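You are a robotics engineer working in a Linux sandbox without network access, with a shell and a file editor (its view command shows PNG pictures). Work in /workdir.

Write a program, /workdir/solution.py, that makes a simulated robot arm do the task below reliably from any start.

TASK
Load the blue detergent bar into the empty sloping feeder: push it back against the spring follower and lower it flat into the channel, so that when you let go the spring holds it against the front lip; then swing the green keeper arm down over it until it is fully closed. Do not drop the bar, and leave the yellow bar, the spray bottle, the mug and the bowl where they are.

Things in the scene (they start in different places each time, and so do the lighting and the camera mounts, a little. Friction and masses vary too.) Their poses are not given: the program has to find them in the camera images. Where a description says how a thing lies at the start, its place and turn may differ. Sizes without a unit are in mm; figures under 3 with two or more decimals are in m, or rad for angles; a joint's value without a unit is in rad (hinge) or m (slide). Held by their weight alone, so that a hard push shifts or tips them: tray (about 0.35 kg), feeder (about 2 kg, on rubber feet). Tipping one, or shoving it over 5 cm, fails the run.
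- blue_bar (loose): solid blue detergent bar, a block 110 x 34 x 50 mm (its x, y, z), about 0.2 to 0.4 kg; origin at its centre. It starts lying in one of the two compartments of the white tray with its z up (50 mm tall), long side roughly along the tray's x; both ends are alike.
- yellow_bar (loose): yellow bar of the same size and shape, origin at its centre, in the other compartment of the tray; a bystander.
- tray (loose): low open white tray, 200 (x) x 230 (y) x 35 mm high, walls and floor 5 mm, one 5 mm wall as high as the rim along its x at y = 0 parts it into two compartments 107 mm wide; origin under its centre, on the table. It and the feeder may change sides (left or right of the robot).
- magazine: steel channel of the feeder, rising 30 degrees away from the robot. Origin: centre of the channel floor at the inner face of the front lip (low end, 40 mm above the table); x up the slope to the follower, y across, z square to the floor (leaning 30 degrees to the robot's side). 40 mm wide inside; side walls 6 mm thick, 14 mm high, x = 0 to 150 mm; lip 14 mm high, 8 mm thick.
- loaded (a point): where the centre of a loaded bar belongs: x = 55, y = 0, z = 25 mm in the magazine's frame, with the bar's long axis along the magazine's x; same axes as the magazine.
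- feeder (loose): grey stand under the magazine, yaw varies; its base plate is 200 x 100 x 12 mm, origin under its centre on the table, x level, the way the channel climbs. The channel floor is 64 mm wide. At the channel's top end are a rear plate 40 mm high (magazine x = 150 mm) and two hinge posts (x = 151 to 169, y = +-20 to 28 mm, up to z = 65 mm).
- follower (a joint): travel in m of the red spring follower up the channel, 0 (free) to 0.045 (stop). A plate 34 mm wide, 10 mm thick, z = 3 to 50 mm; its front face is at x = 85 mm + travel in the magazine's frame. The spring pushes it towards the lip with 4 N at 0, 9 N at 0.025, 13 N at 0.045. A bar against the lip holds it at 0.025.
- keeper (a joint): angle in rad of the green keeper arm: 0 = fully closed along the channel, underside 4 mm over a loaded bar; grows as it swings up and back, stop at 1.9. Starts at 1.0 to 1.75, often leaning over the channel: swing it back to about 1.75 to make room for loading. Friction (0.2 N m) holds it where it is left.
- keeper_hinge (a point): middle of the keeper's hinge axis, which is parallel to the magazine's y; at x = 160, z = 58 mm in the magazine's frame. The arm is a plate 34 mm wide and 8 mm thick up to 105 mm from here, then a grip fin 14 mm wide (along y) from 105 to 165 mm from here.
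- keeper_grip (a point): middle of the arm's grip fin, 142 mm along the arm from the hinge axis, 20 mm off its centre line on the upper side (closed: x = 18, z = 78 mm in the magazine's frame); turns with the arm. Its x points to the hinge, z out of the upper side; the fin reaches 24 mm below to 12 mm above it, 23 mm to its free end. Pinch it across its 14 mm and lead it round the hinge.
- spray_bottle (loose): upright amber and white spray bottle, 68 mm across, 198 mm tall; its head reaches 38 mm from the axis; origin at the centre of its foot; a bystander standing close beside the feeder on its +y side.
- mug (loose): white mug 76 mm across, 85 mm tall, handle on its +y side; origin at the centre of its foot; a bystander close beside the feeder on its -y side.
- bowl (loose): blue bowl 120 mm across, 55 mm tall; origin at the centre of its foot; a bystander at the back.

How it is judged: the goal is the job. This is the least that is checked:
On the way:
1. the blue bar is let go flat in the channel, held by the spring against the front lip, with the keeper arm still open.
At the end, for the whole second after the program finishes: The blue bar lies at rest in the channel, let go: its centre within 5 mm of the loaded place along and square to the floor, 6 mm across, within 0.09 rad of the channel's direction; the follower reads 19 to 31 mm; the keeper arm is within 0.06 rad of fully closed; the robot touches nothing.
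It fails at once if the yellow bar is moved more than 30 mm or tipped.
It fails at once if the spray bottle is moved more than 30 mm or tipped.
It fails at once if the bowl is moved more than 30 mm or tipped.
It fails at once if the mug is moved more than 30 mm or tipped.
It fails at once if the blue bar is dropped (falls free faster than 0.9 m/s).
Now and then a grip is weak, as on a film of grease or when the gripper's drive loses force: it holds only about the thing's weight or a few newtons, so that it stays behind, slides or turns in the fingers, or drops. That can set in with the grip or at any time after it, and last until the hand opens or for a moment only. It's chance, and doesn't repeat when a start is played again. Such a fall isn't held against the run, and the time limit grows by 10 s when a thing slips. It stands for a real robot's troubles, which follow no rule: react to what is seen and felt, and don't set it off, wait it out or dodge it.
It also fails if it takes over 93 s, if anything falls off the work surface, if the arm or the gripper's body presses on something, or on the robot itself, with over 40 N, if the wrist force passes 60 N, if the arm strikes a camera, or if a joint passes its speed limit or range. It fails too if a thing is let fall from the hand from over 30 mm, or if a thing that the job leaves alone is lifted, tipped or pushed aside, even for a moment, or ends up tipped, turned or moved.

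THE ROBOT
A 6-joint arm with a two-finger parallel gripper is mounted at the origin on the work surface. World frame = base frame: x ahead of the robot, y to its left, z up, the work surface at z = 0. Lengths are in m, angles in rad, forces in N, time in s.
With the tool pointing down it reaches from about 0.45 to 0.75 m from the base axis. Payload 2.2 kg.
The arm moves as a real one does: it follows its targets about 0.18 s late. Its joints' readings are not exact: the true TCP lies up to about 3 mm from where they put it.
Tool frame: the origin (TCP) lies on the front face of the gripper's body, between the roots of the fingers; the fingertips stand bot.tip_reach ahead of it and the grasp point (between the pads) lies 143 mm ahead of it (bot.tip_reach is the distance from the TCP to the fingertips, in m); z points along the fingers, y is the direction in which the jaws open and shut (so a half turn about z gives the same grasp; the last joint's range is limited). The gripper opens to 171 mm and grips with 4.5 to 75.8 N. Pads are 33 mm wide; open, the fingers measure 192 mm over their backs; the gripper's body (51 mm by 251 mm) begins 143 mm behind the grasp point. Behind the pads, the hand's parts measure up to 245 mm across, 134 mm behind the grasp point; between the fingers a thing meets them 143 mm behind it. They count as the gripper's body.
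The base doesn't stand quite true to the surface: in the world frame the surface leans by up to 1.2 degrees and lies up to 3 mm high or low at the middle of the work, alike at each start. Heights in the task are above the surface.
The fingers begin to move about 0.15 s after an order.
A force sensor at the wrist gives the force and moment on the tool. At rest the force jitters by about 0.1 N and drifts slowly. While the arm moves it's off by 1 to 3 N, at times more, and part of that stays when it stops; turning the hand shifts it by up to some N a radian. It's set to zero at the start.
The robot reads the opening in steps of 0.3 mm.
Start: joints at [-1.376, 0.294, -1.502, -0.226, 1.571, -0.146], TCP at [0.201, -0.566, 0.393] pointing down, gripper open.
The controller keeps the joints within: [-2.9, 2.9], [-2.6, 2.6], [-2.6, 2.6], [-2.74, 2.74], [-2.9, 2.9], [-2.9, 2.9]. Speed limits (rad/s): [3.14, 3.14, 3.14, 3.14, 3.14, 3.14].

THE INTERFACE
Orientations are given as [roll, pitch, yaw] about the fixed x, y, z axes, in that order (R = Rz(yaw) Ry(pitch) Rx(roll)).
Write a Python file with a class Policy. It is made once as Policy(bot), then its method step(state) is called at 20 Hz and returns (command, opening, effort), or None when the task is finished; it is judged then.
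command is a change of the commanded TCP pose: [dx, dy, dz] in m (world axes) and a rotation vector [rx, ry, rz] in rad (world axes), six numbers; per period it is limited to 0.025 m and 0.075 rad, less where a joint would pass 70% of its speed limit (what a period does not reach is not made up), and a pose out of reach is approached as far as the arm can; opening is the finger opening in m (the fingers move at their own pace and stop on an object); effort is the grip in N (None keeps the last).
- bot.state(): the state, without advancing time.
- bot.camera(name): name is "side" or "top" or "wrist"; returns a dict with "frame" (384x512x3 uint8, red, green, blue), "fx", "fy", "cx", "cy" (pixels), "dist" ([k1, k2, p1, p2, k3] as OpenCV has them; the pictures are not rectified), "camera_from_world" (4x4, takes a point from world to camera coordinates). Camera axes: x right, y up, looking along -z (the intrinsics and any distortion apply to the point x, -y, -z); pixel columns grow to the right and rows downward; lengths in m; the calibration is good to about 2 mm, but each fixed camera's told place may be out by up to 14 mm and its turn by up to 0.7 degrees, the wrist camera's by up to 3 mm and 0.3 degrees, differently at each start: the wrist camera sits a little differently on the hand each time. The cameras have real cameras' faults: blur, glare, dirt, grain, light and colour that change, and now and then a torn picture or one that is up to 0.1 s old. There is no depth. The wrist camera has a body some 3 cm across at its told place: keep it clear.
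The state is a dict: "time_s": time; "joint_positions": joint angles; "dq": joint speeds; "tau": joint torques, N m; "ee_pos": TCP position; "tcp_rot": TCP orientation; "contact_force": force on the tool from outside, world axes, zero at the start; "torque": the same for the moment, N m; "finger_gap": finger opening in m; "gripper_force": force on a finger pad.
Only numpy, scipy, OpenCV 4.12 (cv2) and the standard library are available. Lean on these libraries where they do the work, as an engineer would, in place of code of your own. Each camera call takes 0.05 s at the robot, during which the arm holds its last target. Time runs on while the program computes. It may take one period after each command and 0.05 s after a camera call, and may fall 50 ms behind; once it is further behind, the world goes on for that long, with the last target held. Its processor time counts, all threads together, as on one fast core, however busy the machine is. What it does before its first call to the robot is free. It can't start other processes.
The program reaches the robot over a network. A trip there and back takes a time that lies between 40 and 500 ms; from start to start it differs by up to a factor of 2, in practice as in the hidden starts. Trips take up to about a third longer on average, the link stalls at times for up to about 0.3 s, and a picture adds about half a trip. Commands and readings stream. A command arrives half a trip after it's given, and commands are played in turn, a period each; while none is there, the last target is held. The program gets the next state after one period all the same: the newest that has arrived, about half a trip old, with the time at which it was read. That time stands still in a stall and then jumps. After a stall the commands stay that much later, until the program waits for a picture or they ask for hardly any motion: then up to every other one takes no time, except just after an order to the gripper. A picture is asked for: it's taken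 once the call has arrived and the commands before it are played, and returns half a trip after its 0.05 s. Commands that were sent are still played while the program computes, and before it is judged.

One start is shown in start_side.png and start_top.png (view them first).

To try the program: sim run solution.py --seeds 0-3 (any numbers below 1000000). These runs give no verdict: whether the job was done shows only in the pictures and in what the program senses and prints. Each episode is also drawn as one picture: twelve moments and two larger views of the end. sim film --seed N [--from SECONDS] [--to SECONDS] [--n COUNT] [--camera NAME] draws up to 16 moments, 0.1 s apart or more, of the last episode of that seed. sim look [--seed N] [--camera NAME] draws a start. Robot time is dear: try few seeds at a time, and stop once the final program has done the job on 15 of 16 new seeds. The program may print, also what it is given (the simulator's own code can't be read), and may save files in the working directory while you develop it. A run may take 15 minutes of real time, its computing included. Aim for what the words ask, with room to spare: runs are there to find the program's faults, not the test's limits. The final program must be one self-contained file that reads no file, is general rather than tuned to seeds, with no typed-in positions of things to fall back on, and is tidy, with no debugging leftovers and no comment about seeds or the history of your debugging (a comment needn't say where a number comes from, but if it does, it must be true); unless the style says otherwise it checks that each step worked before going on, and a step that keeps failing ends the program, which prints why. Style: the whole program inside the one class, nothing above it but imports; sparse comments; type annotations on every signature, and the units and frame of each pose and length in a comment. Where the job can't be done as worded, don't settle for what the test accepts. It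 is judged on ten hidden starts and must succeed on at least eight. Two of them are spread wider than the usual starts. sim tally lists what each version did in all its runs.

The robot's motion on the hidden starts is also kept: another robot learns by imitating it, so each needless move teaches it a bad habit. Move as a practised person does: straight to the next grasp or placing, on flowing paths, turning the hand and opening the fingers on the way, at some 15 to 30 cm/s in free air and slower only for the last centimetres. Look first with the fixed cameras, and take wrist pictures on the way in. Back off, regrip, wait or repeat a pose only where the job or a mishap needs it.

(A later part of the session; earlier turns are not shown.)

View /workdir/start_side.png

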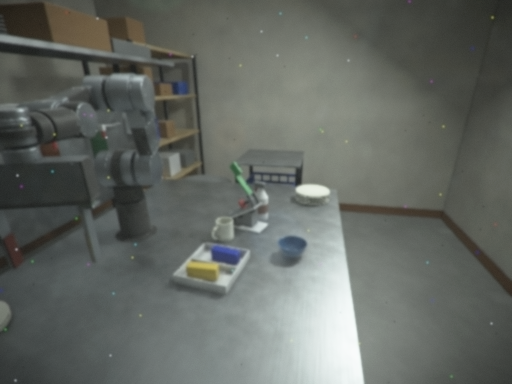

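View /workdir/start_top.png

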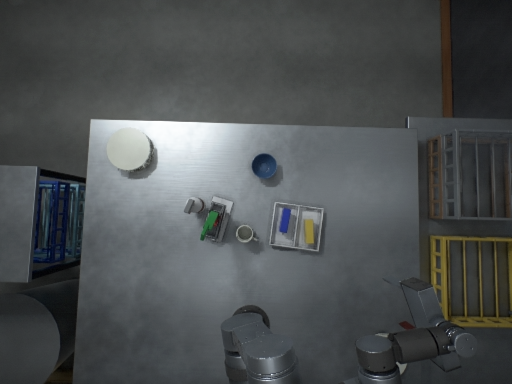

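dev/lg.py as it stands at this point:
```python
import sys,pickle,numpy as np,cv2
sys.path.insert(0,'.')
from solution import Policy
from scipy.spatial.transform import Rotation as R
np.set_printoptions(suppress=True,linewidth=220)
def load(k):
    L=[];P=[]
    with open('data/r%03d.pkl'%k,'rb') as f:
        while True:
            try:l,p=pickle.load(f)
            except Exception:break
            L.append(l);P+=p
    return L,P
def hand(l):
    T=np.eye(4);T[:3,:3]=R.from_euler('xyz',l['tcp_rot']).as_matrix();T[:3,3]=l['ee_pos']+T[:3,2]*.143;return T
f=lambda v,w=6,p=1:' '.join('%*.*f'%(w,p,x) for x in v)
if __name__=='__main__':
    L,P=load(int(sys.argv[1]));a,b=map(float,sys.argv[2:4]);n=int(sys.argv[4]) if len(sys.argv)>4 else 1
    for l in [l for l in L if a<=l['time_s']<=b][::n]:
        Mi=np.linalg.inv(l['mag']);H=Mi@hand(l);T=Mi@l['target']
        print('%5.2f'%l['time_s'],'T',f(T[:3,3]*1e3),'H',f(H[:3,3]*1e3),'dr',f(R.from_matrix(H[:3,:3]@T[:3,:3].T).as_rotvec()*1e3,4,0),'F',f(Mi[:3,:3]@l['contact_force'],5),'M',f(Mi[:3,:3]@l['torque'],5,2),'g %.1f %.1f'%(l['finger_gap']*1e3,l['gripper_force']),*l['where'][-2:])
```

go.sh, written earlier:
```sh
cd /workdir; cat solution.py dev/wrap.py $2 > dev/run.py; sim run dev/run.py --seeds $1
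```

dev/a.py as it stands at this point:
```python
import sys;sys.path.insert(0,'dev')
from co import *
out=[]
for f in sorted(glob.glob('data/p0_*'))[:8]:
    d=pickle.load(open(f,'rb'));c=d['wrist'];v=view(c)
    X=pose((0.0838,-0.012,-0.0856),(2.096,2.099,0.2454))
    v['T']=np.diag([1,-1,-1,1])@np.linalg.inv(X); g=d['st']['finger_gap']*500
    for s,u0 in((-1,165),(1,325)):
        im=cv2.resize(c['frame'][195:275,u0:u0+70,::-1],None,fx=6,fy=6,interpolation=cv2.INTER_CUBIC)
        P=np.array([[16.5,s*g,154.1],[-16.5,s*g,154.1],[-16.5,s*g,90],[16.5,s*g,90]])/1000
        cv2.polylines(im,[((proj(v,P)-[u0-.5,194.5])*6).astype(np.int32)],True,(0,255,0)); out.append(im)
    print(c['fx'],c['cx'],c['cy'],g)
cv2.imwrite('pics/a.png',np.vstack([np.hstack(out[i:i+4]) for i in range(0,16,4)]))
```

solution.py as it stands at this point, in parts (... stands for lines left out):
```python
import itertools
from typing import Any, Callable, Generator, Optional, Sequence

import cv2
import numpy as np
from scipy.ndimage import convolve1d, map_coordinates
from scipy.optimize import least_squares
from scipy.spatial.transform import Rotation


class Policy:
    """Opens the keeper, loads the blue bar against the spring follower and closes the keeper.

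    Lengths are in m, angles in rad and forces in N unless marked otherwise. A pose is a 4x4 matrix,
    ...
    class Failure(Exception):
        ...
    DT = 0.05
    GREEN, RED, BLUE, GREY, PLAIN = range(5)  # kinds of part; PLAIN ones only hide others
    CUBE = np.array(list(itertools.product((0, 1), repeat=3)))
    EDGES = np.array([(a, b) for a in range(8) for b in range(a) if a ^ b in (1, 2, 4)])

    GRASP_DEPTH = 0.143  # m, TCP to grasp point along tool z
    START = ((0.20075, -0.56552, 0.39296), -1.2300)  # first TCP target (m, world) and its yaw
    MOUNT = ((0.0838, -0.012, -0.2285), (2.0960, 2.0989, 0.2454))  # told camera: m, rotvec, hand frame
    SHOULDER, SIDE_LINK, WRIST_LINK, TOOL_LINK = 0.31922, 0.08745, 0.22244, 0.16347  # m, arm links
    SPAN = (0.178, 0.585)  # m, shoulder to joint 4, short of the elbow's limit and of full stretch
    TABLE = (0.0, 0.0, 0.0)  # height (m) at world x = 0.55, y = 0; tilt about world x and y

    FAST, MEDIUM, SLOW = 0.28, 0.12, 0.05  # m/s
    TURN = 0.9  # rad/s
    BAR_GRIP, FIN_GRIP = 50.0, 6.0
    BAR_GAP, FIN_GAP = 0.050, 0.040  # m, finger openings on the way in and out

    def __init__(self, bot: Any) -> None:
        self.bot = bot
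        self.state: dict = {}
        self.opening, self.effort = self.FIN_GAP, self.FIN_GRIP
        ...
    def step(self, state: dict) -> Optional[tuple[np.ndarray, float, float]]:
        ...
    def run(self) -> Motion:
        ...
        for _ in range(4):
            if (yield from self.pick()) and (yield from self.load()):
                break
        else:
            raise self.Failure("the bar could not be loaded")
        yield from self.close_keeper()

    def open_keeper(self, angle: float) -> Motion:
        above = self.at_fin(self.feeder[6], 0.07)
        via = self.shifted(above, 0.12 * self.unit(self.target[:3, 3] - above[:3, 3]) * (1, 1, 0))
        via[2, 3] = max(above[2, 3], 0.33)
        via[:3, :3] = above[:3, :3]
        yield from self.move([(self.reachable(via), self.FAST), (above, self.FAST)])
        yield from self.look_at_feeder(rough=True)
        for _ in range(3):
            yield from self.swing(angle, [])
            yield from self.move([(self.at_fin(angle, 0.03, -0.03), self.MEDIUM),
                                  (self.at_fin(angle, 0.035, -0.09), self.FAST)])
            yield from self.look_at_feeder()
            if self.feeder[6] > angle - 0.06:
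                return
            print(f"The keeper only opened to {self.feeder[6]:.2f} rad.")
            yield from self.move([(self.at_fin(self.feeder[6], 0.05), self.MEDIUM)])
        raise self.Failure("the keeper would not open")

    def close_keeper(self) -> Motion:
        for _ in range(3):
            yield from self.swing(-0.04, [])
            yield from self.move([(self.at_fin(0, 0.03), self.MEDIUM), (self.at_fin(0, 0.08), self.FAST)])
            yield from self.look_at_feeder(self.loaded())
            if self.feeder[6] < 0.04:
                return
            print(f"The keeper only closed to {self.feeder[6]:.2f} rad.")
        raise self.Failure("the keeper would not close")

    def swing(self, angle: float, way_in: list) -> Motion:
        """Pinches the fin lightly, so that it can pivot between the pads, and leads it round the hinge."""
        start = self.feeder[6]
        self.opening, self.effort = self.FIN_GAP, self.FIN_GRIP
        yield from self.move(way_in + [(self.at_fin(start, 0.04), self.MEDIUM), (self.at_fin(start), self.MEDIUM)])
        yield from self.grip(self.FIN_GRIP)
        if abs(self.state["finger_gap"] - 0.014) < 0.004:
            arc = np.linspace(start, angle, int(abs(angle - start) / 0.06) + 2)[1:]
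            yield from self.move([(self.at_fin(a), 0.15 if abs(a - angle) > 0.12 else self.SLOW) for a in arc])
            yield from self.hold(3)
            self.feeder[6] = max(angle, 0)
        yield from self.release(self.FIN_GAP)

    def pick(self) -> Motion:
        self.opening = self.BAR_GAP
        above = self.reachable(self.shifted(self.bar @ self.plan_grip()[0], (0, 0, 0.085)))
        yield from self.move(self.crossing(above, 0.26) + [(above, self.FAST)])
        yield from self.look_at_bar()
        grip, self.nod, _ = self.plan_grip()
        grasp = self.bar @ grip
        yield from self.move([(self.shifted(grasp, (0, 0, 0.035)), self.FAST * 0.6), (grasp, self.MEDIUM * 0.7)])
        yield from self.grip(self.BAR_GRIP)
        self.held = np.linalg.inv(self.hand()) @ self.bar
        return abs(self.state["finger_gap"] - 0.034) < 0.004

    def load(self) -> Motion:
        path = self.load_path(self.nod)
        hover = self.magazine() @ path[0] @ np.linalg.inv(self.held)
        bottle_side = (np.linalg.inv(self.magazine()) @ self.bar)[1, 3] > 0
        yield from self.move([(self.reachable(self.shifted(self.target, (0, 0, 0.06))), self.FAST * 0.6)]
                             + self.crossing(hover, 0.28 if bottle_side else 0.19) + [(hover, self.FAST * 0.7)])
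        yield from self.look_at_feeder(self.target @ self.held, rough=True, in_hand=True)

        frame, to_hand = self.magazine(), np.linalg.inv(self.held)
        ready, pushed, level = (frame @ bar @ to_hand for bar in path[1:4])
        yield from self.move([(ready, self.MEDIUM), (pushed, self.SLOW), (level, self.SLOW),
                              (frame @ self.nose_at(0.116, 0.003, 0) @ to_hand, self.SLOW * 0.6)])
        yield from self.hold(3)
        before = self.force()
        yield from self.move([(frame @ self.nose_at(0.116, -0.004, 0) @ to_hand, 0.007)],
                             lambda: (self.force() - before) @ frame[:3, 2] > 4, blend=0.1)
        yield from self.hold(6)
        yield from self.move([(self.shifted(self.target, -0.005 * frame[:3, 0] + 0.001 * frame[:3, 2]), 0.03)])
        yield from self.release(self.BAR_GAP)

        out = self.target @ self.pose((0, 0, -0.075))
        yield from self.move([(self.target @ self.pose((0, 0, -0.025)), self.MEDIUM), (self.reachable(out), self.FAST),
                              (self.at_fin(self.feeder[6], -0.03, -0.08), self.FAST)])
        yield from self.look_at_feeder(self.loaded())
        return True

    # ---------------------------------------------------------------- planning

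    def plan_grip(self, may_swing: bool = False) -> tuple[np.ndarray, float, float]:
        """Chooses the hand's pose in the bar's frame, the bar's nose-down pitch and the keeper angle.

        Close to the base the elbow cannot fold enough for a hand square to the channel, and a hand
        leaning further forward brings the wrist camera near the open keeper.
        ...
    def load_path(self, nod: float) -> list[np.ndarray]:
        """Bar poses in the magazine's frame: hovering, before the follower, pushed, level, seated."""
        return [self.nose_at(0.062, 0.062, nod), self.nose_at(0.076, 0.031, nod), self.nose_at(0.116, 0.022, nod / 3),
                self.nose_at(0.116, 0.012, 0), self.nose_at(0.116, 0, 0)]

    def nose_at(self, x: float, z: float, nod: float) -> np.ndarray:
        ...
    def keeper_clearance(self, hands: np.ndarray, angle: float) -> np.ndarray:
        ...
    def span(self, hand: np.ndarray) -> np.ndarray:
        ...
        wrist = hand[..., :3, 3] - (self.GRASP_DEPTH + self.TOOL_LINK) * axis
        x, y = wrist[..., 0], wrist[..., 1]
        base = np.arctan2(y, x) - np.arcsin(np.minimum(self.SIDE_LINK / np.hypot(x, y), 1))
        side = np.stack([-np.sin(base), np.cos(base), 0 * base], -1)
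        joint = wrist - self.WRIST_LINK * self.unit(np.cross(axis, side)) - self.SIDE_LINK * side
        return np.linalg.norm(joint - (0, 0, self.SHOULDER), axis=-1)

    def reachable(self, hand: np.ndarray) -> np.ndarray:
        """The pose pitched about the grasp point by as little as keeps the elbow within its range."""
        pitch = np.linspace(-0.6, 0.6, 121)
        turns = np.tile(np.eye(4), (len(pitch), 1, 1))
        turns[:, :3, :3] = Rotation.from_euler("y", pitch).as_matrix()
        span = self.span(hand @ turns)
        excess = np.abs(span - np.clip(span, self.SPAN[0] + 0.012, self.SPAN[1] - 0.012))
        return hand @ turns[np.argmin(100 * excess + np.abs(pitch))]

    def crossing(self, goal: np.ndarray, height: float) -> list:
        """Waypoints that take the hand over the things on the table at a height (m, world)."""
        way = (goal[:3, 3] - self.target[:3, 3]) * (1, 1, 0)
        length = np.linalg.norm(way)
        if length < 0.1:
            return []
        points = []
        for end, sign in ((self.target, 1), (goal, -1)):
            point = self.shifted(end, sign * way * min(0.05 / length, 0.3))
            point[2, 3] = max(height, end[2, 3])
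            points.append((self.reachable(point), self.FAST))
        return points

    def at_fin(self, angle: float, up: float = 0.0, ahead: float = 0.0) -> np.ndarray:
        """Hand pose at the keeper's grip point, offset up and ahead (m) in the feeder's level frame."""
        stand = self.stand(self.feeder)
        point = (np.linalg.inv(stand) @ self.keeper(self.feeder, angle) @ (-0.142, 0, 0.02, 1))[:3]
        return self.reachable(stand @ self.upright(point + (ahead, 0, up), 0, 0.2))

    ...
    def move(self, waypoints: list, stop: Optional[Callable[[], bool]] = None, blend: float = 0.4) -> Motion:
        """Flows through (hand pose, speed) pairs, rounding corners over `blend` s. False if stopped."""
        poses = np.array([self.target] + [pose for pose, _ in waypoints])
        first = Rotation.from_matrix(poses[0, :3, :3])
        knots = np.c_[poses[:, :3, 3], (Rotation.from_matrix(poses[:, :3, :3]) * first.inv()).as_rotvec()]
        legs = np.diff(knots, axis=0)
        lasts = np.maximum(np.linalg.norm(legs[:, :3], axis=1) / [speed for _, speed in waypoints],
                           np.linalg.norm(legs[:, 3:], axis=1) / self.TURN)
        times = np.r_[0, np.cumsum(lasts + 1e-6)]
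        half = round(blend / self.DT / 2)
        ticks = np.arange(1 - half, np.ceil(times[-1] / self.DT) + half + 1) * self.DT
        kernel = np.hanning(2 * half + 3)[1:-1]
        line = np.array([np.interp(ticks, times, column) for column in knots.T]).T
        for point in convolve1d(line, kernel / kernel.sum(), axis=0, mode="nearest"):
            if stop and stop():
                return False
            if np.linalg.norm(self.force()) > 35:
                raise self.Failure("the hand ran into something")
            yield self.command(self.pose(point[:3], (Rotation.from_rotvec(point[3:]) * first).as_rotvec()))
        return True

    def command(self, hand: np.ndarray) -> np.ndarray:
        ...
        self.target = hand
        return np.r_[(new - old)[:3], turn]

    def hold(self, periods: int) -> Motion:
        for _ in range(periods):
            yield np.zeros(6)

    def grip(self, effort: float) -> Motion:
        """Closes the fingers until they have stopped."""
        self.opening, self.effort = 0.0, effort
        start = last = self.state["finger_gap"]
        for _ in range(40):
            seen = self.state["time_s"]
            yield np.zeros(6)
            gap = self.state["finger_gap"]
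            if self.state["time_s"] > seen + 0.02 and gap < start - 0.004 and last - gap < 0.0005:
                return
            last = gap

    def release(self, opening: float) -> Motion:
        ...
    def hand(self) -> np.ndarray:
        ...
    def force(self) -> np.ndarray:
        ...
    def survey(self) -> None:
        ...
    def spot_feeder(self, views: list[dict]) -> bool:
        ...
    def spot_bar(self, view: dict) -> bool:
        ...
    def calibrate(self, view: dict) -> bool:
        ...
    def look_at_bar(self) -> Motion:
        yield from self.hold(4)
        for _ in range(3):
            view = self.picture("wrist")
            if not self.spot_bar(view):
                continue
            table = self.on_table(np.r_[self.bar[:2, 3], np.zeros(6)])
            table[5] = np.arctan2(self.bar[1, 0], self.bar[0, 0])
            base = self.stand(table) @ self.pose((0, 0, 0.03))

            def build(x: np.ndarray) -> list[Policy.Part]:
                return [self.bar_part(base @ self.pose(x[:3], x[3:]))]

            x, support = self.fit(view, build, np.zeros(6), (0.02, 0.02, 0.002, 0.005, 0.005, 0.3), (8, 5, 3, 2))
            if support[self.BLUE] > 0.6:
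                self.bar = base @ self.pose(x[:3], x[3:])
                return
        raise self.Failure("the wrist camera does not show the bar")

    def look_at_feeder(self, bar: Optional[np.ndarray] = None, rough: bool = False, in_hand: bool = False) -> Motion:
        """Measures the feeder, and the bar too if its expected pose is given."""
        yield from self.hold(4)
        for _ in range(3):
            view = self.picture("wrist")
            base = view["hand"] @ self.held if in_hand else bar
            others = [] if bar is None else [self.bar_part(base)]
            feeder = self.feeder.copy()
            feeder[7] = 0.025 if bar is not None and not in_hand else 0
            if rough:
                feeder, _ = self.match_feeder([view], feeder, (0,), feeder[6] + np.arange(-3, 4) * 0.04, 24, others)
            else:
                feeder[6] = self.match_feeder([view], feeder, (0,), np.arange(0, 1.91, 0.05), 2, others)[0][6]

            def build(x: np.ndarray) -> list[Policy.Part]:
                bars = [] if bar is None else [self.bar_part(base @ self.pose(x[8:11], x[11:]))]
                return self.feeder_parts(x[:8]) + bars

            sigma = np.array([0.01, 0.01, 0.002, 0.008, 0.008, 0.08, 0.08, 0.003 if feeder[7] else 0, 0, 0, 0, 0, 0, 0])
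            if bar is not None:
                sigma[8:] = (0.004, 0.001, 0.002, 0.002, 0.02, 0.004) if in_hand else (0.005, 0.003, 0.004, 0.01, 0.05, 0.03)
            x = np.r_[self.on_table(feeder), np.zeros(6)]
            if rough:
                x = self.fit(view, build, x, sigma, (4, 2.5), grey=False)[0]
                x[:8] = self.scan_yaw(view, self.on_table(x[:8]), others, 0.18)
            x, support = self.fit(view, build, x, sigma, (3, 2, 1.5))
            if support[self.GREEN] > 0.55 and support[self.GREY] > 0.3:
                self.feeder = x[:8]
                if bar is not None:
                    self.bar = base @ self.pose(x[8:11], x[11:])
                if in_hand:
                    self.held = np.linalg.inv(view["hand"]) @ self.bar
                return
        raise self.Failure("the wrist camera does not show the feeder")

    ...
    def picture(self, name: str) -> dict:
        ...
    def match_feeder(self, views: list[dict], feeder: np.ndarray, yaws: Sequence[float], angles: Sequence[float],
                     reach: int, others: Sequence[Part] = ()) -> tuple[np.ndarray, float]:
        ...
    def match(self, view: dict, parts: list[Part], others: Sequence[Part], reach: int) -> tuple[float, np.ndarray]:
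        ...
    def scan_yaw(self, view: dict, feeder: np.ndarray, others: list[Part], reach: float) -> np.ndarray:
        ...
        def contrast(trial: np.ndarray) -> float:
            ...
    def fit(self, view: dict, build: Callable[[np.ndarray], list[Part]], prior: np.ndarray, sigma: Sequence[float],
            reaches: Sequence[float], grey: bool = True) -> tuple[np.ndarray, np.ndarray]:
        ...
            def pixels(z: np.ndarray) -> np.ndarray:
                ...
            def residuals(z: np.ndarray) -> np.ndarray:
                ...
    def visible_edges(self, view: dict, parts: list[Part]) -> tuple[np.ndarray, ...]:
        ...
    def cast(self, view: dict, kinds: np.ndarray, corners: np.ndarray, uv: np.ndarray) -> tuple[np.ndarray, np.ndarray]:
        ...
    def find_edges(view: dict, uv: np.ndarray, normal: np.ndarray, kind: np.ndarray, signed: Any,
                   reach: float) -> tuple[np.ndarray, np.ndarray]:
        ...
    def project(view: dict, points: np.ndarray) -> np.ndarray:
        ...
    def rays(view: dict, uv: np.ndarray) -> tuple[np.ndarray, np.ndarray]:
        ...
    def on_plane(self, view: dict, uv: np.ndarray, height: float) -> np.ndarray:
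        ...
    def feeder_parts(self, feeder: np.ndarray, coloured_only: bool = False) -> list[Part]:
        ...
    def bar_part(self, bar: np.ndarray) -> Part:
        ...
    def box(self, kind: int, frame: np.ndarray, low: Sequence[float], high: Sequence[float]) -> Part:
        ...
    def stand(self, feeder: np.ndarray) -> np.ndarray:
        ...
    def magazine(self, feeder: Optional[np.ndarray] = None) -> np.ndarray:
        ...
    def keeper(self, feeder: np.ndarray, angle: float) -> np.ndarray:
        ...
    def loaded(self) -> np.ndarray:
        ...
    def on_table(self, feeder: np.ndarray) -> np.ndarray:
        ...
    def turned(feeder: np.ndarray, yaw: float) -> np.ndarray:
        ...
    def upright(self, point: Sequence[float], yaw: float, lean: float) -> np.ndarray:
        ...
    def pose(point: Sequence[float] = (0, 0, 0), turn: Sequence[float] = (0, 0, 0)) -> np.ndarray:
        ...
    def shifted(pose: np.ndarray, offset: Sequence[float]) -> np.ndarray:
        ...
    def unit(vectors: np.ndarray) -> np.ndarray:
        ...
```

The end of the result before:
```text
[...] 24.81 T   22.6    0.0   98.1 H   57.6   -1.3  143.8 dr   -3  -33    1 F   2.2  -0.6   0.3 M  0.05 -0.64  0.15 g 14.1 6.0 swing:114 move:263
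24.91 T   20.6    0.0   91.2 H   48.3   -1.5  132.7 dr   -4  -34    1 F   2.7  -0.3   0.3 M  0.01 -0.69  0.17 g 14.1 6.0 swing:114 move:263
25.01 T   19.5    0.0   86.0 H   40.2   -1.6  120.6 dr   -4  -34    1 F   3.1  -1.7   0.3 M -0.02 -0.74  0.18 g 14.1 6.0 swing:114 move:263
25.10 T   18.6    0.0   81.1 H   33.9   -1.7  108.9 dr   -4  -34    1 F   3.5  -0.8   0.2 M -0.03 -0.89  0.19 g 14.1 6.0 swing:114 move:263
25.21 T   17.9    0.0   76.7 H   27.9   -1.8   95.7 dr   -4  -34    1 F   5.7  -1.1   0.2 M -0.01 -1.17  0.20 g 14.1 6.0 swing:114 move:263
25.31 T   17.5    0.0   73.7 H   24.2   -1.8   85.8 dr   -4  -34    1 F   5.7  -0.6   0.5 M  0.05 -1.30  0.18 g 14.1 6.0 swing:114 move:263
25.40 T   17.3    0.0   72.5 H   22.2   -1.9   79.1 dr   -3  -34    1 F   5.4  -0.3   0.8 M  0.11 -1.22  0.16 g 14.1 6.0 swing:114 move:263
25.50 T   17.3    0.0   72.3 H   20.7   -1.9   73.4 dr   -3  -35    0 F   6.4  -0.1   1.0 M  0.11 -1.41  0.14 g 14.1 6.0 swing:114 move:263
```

```bash
cd /workdir; python3 - <<'E'
s=open('solution.py').read()
def rep(a,b,n=1):
    global s
    assert a in s,a
    s=s.replace(a,b)
def between(a,b,new):
    global s
    i=s.index(a);j=s.index(b,i);s=s[:i]+new+s[j:]
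rep("""    SPAN =""","""    UPPER_ARM, FOREARM = 0.31466, 0.28718  # m
    SPAN =""")
rep("TABLE = (0.0, 0.0, 0.0)","TABLE = (-0.004, -0.013, -0.003)")
rep("    TURN = 0.9  # rad/s\n","    TURN, JOINT_SPEED = 0.9, 1.5  # rad/s\n")
between("    def open_keeper","    # ---------------------------------------------------------------- planning",'''    def open_keeper(self, angle: float) -> Motion:
        above = self.at_fin(self.feeder[6], 0.07)
        via = above[:3, 3] + 0.12 * self.unit(self.target[:3, 3] - above[:3, 3])
        yield from self.move(self.through([(*via[:2], above[2, 3])], above))
        yield from self.look_at_feeder(rough=True)
        for _ in range(3):
            yield from self.swing(angle)
            yield from self.move([(self.at_fin(angle, 0.045, -0.08), self.FAST * 0.7)])
            yield from self.look_at_feeder()
            if self.feeder[6] > angle - 0.06:
                return
            print(f"The keeper only opened to {self.feeder[6]:.2f} rad.")
        raise self.Failure("the keeper would not open")

    def close_keeper(self) -> Motion:
        for _ in range(3):
            yield from self.swing(-0.04)
            yield from self.move([(self.at_fin(0, 0.08), self.FAST * 0.7)])
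            yield from self.look_at_feeder(self.loaded())
            if self.feeder[6] < 0.04:
                return
            print(f"The keeper only closed to {self.feeder[6]:.2f} rad.")
        raise self.Failure("the keeper would not close")

    def swing(self, angle: float) -> Motion:
        """Pinches the fin lightly, so that it can pivot between the pads, and leads it round the hinge."""
        start = self.feeder[6]
        self.opening, self.effort = self.FIN_GAP, self.FIN_GRIP
        yield from self.move([(self.at_fin(start), self.MEDIUM * 1.3)])
        yield from self.grip(self.FIN_GRIP)
        if abs(self.state["finger_gap"] - 0.014) < 0.004:
            arc = np.linspace(start, angle, int(abs(angle - start) / 0.06) + 2)[1:]
            before = self.force()
            yield from self.move([(self.at_fin(a), 0.16 if abs(a - angle) > 0.12 else self.SLOW) for a in arc],
                                 lambda: np.linalg.norm(self.force() - before) > 18)
            yield from self.hold(3)
            self.feeder[6] = max(angle, 0)
        yield from self.release(self.FIN_GAP)

    def pick(self) -> Motion:
        self.opening = self.BAR_GAP
        above = self.reachable(self.shifted(self.bar @ self.plan_grip()[0], (0, 0, 0.085)))
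        yield from self.move(self.through(self.way_past_feeder(above), above))
        yield from self.look_at_bar()
        grip, self.nod, _ = self.plan_grip()
        grasp = self.bar @ grip
        yield from self.move([(self.shifted(grasp, (0, 0, 0.03)), self.FAST * 0.6), (grasp, self.MEDIUM * 0.7)])
        yield from self.grip(self.BAR_GRIP)
        self.held = np.linalg.inv(self.hand()) @ self.bar
        return abs(self.state["finger_gap"] - 0.034) < 0.004

    def load(self) -> Motion:
        path = self.load_path(self.nod)
        hover = self.magazine() @ path[0] @ np.linalg.inv(self.held)
        lifted = self.reachable(self.shifted(self.target, (0, 0, 0.06)))
        yield from self.move([(lifted, self.FAST * 0.6)] + self.through(self.gates(hover, self.bar), hover, lifted))
        yield from self.look_at_feeder(self.target @ self.held, rough=True, in_hand=True)

        frame, to_hand = self.magazine(), np.linalg.inv(self.held)
        ready, pushed, level = (frame @ bar @ to_hand for bar in path[1:4])
        free = self.force()
        yield from self.move([(ready, self.MEDIUM), (pushed, self.SLOW), (level, self.SLOW * 0.6),
                              (frame @ self.nose_at(0.12, 0.005, 0) @ to_hand, self.SLOW * 0.6)],
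                             lambda: (self.force() - free) @ frame[:3, 2] > 18)
        before = self.force()
        yield from self.move([(frame @ self.nose_at(0.12, -0.004, 0) @ to_hand, 0.008)],
                             lambda: (self.force() - before) @ frame[:3, 2] > 4, blend=0.1)
        yield from self.move([(self.shifted(self.target, -0.008 * frame[:3, 0] + 0.001 * frame[:3, 2]), 0.04)], blend=0.2)
        yield from self.hold(2)
        yield from self.release(self.BAR_GAP)

        out = self.target @ self.pose((0, 0, -0.075))
        yield from self.move([(self.target @ self.pose((0, 0, -0.025)), self.MEDIUM), (self.reachable(out), self.FAST),
                              (self.at_fin(self.feeder[6], 0, -0.075), self.FAST)])
        yield from self.look_at_feeder(self.loaded())
        return True

''')
rep("self.nose_at(0.116, 0.022, nod / 3)","self.nose_at(0.12, 0.023, nod / 3)")
rep("self.nose_at(0.116, 0.012, 0), self.nose_at(0.116, 0, 0)","self.nose_at(0.12, 0.012, 0), self.nose_at(0.116, 0, 0)")
between("    def span(","    def reachable",'''    def wrist_joint(self, hand: np.ndarray) -> tuple[np.ndarray, ...]:
        """Base angle, joint 4's reach and height (m) from the shoulder, and the wrist link's elevation."""
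        axis = hand[..., :3, 2]
        wrist = hand[..., :3, 3] - (self.GRASP_DEPTH + self.TOOL_LINK) * axis
        x, y = wrist[..., 0], wrist[..., 1]
        base = np.arctan2(y, x) - np.arcsin(np.minimum(self.SIDE_LINK / np.hypot(x, y), 1))
        link = self.unit(np.cross(axis, np.stack([-np.sin(base), np.cos(base), 0 * base], -1)))
        x, y, z = np.moveaxis(wrist - self.WRIST_LINK * link, -1, 0)
        return base, x * np.cos(base) + y * np.sin(base), z - self.SHOULDER, np.arcsin(link[..., 2])

    def span(self, hand: np.ndarray) -> np.ndarray:
        """Distance (m) from the shoulder to joint 4 for one hand pose or an array of them."""
        return np.hypot(*self.wrist_joint(hand)[1:3])

    def arm_joints(self, hands: np.ndarray) -> np.ndarray:
        """The first four joint angles for an array of hand poses."""
        base, reach, height, elevation = self.wrist_joint(hands)
        a, b = self.UPPER_ARM, self.FOREARM
        elbow = np.arccos(np.clip((reach ** 2 + height ** 2 - a * a - b * b) / (2 * a * b), -1, 1))
        shoulder = np.arctan2(reach, height) - np.arctan2(b * np.sin(elbow), a + b * np.cos(elbow))
        return np.stack([base, shoulder, -elbow, np.pi / 2 - elevation - shoulder - elbow], -1)

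''')
between("    def crossing(","    def at_fin",'''    def through(self, points: Sequence, goal: np.ndarray, start: Optional[np.ndarray] = None) -> list:
        """Waypoints through points (m, world) to a pose, with the hand's turn spread along the way."""
        start = self.target if start is None else start
        lengths = np.cumsum(np.linalg.norm(np.diff([start[:3, 3], *points, goal[:3, 3]], axis=0), axis=1)) + 1e-9
        turn = Slerp((0, lengths[-1]), Rotation.from_matrix([start[:3, :3], goal[:3, :3]]))
        poses = [self.reachable(self.pose(point, turn(length).as_rotvec())) for point, length in zip(points, lengths)]
        return [(pose, self.FAST) for pose in poses + [goal]]

    def gates(self, hand: np.ndarray, outside: np.ndarray) -> list[np.ndarray]:
        """Points (m, world) that lead from the side of `outside`, over the bottle or mug, to `hand` at the feeder."""
        stand = self.stand(self.feeder)
        along, side = (np.linalg.inv(stand) @ hand)[0, 3], (np.linalg.inv(stand) @ outside)[1, 3]
        height = 0.30 if side > 0 else 0.19
        return [(stand @ (along, np.sign(side) * y, height, 1))[:3] for y in (0.19, 0.035) if y < abs(side)]

    def way_past_feeder(self, goal: np.ndarray) -> list[np.ndarray]:
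        """Points (m, world) that keep the empty hand above the keeper and the bottle on its way to `goal`."""
        stand = self.stand(self.feeder)
        start, end = ((np.linalg.inv(stand) @ pose)[:3, 3] for pose in (self.target, goal))
        points = []
        for y, height in sorted(((-0.06, 0.37), (0.06, 0.37), (0.19, 0.26)), reverse=start[1] > end[1]):
            share = (y - start[1]) / (end[1] - start[1] + 1e-9)
            if 0 < share < 1:
                point = start + share * (end - start)
                points.append((stand @ (*point[:2], max(point[2], height), 1))[:3])
        return points

''')
rep("(-0.142, 0, 0.02, 1)","(-0.142, 0, 0.021, 1)")
rep("import Rotation","import Rotation, Slerp")
between("        legs = np.diff(knots","        times =",'''        speeds = np.repeat([speed for _, speed in waypoints], 8)
        knots = np.array([np.interp(np.arange(len(speeds) + 1) / 8, range(len(poses)), column) for column in knots.T]).T

        def to_pose(knot: np.ndarray) -> np.ndarray:
            return self.pose(knot[:3], knot[3:]) @ self.pose(turn=first.as_rotvec())

        # Commands beyond the joints' speed limits would be cut short, so the timing allows for them.
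        legs, turns = np.diff(knots, axis=0), np.diff(self.arm_joints(np.array([to_pose(k) for k in knots])), axis=0)
        lasts = np.max([np.linalg.norm(legs[:, :3], axis=1) / speeds, np.linalg.norm(legs[:, 3:], axis=1) / self.TURN,
                        abs(turns).max(1) / self.JOINT_SPEED], axis=0)
''')
rep("self.command(self.pose(point[:3], (Rotation.from_rotvec(point[3:]) * first).as_rotvec()))","self.command(to_pose(point))")
rep('''    def grip(self, effort''','''    def resync(self) -> None:
        """Adopts the resting arm's pose as the target if the two have come apart."""
        self.state = self.bot.state()
        error = np.linalg.inv(self.target) @ self.hand()
        apart = np.linalg.norm(error[:3, 3]) > 0.004 or Rotation.from_matrix(error[:3, :3]).magnitude() > 0.015
        if apart and np.abs(self.state["dq"]).max() < 0.03:
            print("The arm is off its target; going on from where it is.")
            self.target = self.hand()

    def grip(self, effort''')
rep("""                self.bar = base @ self.pose(x[:3], x[3:])
                return
""","""                self.bar = base @ self.pose(x[:3], x[3:])
                return self.resync()
""")
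rep("""@ self.bar
                return
""","""@ self.bar
                return self.resync()
""")
rep("yield from self.hold(4)","yield from self.hold(5)")
open('solution.py','w').write(s)
E
cat > dev/ov.py <<'E'
import sys;sys.path.insert(0,'dev')
from lg import *
rows=[]
for k in sys.argv[1:]:
    L,P=load(int(k));p=Policy(None);out=[]
    for q in P:
        if q['name']!='wrist' or q['ctx'] is None: continue
        c=q['shot'];S=2.5;u0,v0,w,h=205,95,130,190
        im=cv2.resize(c['frame'][v0:v0+h,u0:u0+w,::-1],None,fx=S,fy=S,interpolation=cv2.INTER_CUBIC)
        if q['fits']:
            x,sup,parts,T,hid=q['fits'][-1];v=dict(from_world=T,hiding=hid,focal=np.array([c['fx'],c['fy']]),centre=np.array([c['cx'],c['cy']]))
            part,a,b,sh,n,kind=p.visible_edges(v,parts);C=np.array([c for _,c in parts]);uv=p.project(v,C[part,a]*(1-sh)+C[part,b]*sh)
            for z,kk in zip(((uv-[u0-.5,v0-.5])*S*4).astype(int),kind): cv2.circle(im,tuple(z.tolist()),4,(255,0,255) if kk==3 else (0,255,255),-1,8,2)
        cv2.putText(im,'%s %.1f'%(k,q['state']['time_s']),(3,15),0,.5,(0,0,255));out.append(im)
    out+=[out[0]*0]*(-len(out)%6); rows+=[np.hstack(out[i:i+6]) for i in range(0,len(out),6)]
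cv2.imwrite('pics/a.png',np.vstack(rows))
E
sh dev/go.sh 0-3;  python3 dev/ov.py 1 2 3 4
```

View /workdir/pics/a.png

```text
seed 0: ran (28.71 s, 0.1 s of it while the program computed)
  peaks (forces smoothed over 0.04 s; joint_speed as a share of its limit): {'wrist_N': 22.44, 'joint_speed': 0.48}
  printed:
    log 1
    3.4 feeder [ 488.8 -130.1   -6. ] [-0.01  -0.022 -0.346  1.523] [0. 0. 0. 0.] [0. 0. 0.] [0.98 0.   0.   0.92]
    7.6 feeder [ 488.8 -130.7   -5.5] [-0.008 -0.012 -0.342  1.74 ] [0. 0. 0. 0.] [0. 0. 0.] [0.8  1.   0.   0.95]
    10.1 bar [618.7 209.7  18.3] [-0.003 -0.    -0.005  0.001 -0.    -0.005] [0.   0.   0.98 0.  ]
    15.1 feeder [ 489.2 -131.8   -2.8] [-0.007 -0.01  -0.341  1.787] [0.  1.8 0.2 0.1] [-0.    -0.009 -0.001] [0.65 0.85 1.   0.68]
    21.3 feeder [ 490.6 -130.    -7.8] [-0.004 -0.006 -0.353  1.726] [24.2 -0.4  0.6  0.4] [-0.    -0.008  0.004] [0.84 1.   1.   0.91]
    27.4 feeder [ 490.  -132.2   -4.3] [-0.011 -0.018 -0.336  0.025] [25.  -1.7 -2.3  0.9] [ 0.001 -0.01   0.016] [0.99 0.   0.67 0.81]
    Done: the bar is loaded and the keeper closed.
    q3 -2.54 -1.33
seed 1: ran (22.56 s, 0.14 s of it while the program computed)
  peaks (forces smoothed over 0.04 s; joint_speed as a share of its limit): {'wrist_N': 19.32, 'joint_speed': 0.47}
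  printed:
    log 1
    4.4 feeder [538.8 229.8 -11.4] [-0.009 -0.019  0.311  1.138] [0. 0. 0. 0.] [0. 0. 0.] [0.95 0.   0.   0.98]
    9.0 feeder [538.5 230.4  -9.3] [-0.014 -0.011  0.307  1.714] [0. 0. 0. 0.] [0. 0. 0.] [0.82 1.   0.   0.98]
    11.2 bar [578.8 -80.9  22.6] [-0.006 -0.    -0.005 -0.01   0.001  0.007] [0.   0.   0.91 0.  ]
    15.4 feeder [538.9 229.6  -5.7] [-0.021  0.01   0.316  1.704] [ 0.  -4.6 -0.1  0.6] [ 0.    -0.024 -0.001] [0.89 0.86 0.95 0.84]
    Stopped: the wrist camera does not show the feeder.
    q3 -2.47 -1.49
seed 2: ran (30.1 s, 0.12 s of it while the program computed)
  peaks (forces smoothed over 0.04 s; joint_speed as a share of its limit): {'wrist_N': 13.15, 'joint_speed': 0.48}
  printed:
    log 2
    3.0 feeder [ 438.1 -224.8   -5.9] [-0.016 -0.019 -0.29   1.07 ] [0. 0. 0. 0.] [0. 0. 0.] [0.99 0.   0.   0.88]
    7.7 feeder [ 439. -225.   -3.] [-0.018 -0.012 -0.295  1.745] [0. 0. 0. 0.] [0. 0. 0.] [0.96 0.88 0.   0.97]
    11.1 bar [585.8 395.4  19.3] [-0.002  0.001 -0.002  0.    -0.    -0.002] [0.   0.   0.98 0.  ]
    16.8 feeder [ 438.2 -224.8   -0.4] [-0.014 -0.007 -0.289  1.739] [ 0.  -3.  -0.  -4.4] [-0.    -0.002 -0.006] [0.88 0.88 0.89 0.88]
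    23.2 feeder [ 442.  -226.6   -3.1] [-0.017 -0.01  -0.284  1.735] [23.7 -0.4 -1.7 -3.8] [ 0.001 -0.006 -0.003] [0.83 1.   1.   0.85]
    28.8 feeder [ 441.5 -225.8   -4.9] [-0.012 -0.023 -0.288 -0.01 ] [25.  -3.5 -1.6 -3.1] [ 0.    -0.023 -0.005] [0.93 0.   0.9  0.89]
    Done: the bar is loaded and the keeper closed.
    q3 -2.56 -0.98
seed 3: ran (32.64 s, 0.1 s of it while the program computed)
  peaks (forces smoothed over 0.04 s; joint_speed as a share of its limit): {'wrist_N': 15.58, 'joint_speed': 0.48}
  printed:
    log 1
    4.4 feeder [469.1 271.  -12.4] [-0.013 -0.007  0.056  1.069] [0. 0. 0. 0.] [0. 0. 0.] [0.96 0.   0.   0.82]
    9.0 feeder [472.1 271.7 -13.7] [-0.011 -0.008  0.055  1.675] [0. 0. 0. 0.] [0. 0. 0.] [0.96 1.   0.   0.93]
    The keeper only opened to 1.67 rad.
    13.0 feeder [471.5 271.  -10.6] [-0.013 -0.008  0.06   1.771] [0. 0. 0. 0.] [0. 0. 0.] [1.   1.   0.   0.92]
    15.9 bar [ 520.8 -202.4   27.3] [-0.008 -0.    -0.001  0.     0.     0.006] [0.   0.   0.89 0.  ]
    20.6 feeder [470.2 270.5  -6.9] [-0.01   0.014  0.066  1.775] [ 0.  -0.6 -0.6 -0.4] [ 0.    -0.023  0.004] [0.79 1.   0.95 0.82]
    25.8 feeder [472.8 271.  -11.6] [-0.012 -0.008  0.06   1.769] [26.3 -0.3  1.4  1.5] [-0.     0.015  0.002] [0.91 1.   1.   0.95]
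    31.3 feeder [472.5 270.4 -11.2] [-0.014 -0.021  0.055 -0.012] [25.   1.3  0.5  4.3] [-0.     0.017  0.011] [0.93 0.   1.   0.87]
    Done: the bar is loaded and the keeper closed.
    q3 -2.54 -1.51
seed 0 drawn, picture: /workdir/pics/film_19_0.png
seed 1 drawn, picture: /workdir/pics/film_19_1.png
seed 2 drawn, picture: /workdir/pics/film_19_2.png
seed 3 drawn, picture: /workdir/pics/film_19_3.png
4 run
Traceback (most recent call last):
  File "/workdir/dev/ov.py", line 15, in <module>
    out+=[out[0]*0]*(-len(out)%6); rows+=[np.hstack(out[i:i+6]) for i in range(0,len(out),6)]
          ~~~^^^
IndexError: list index out of range
```

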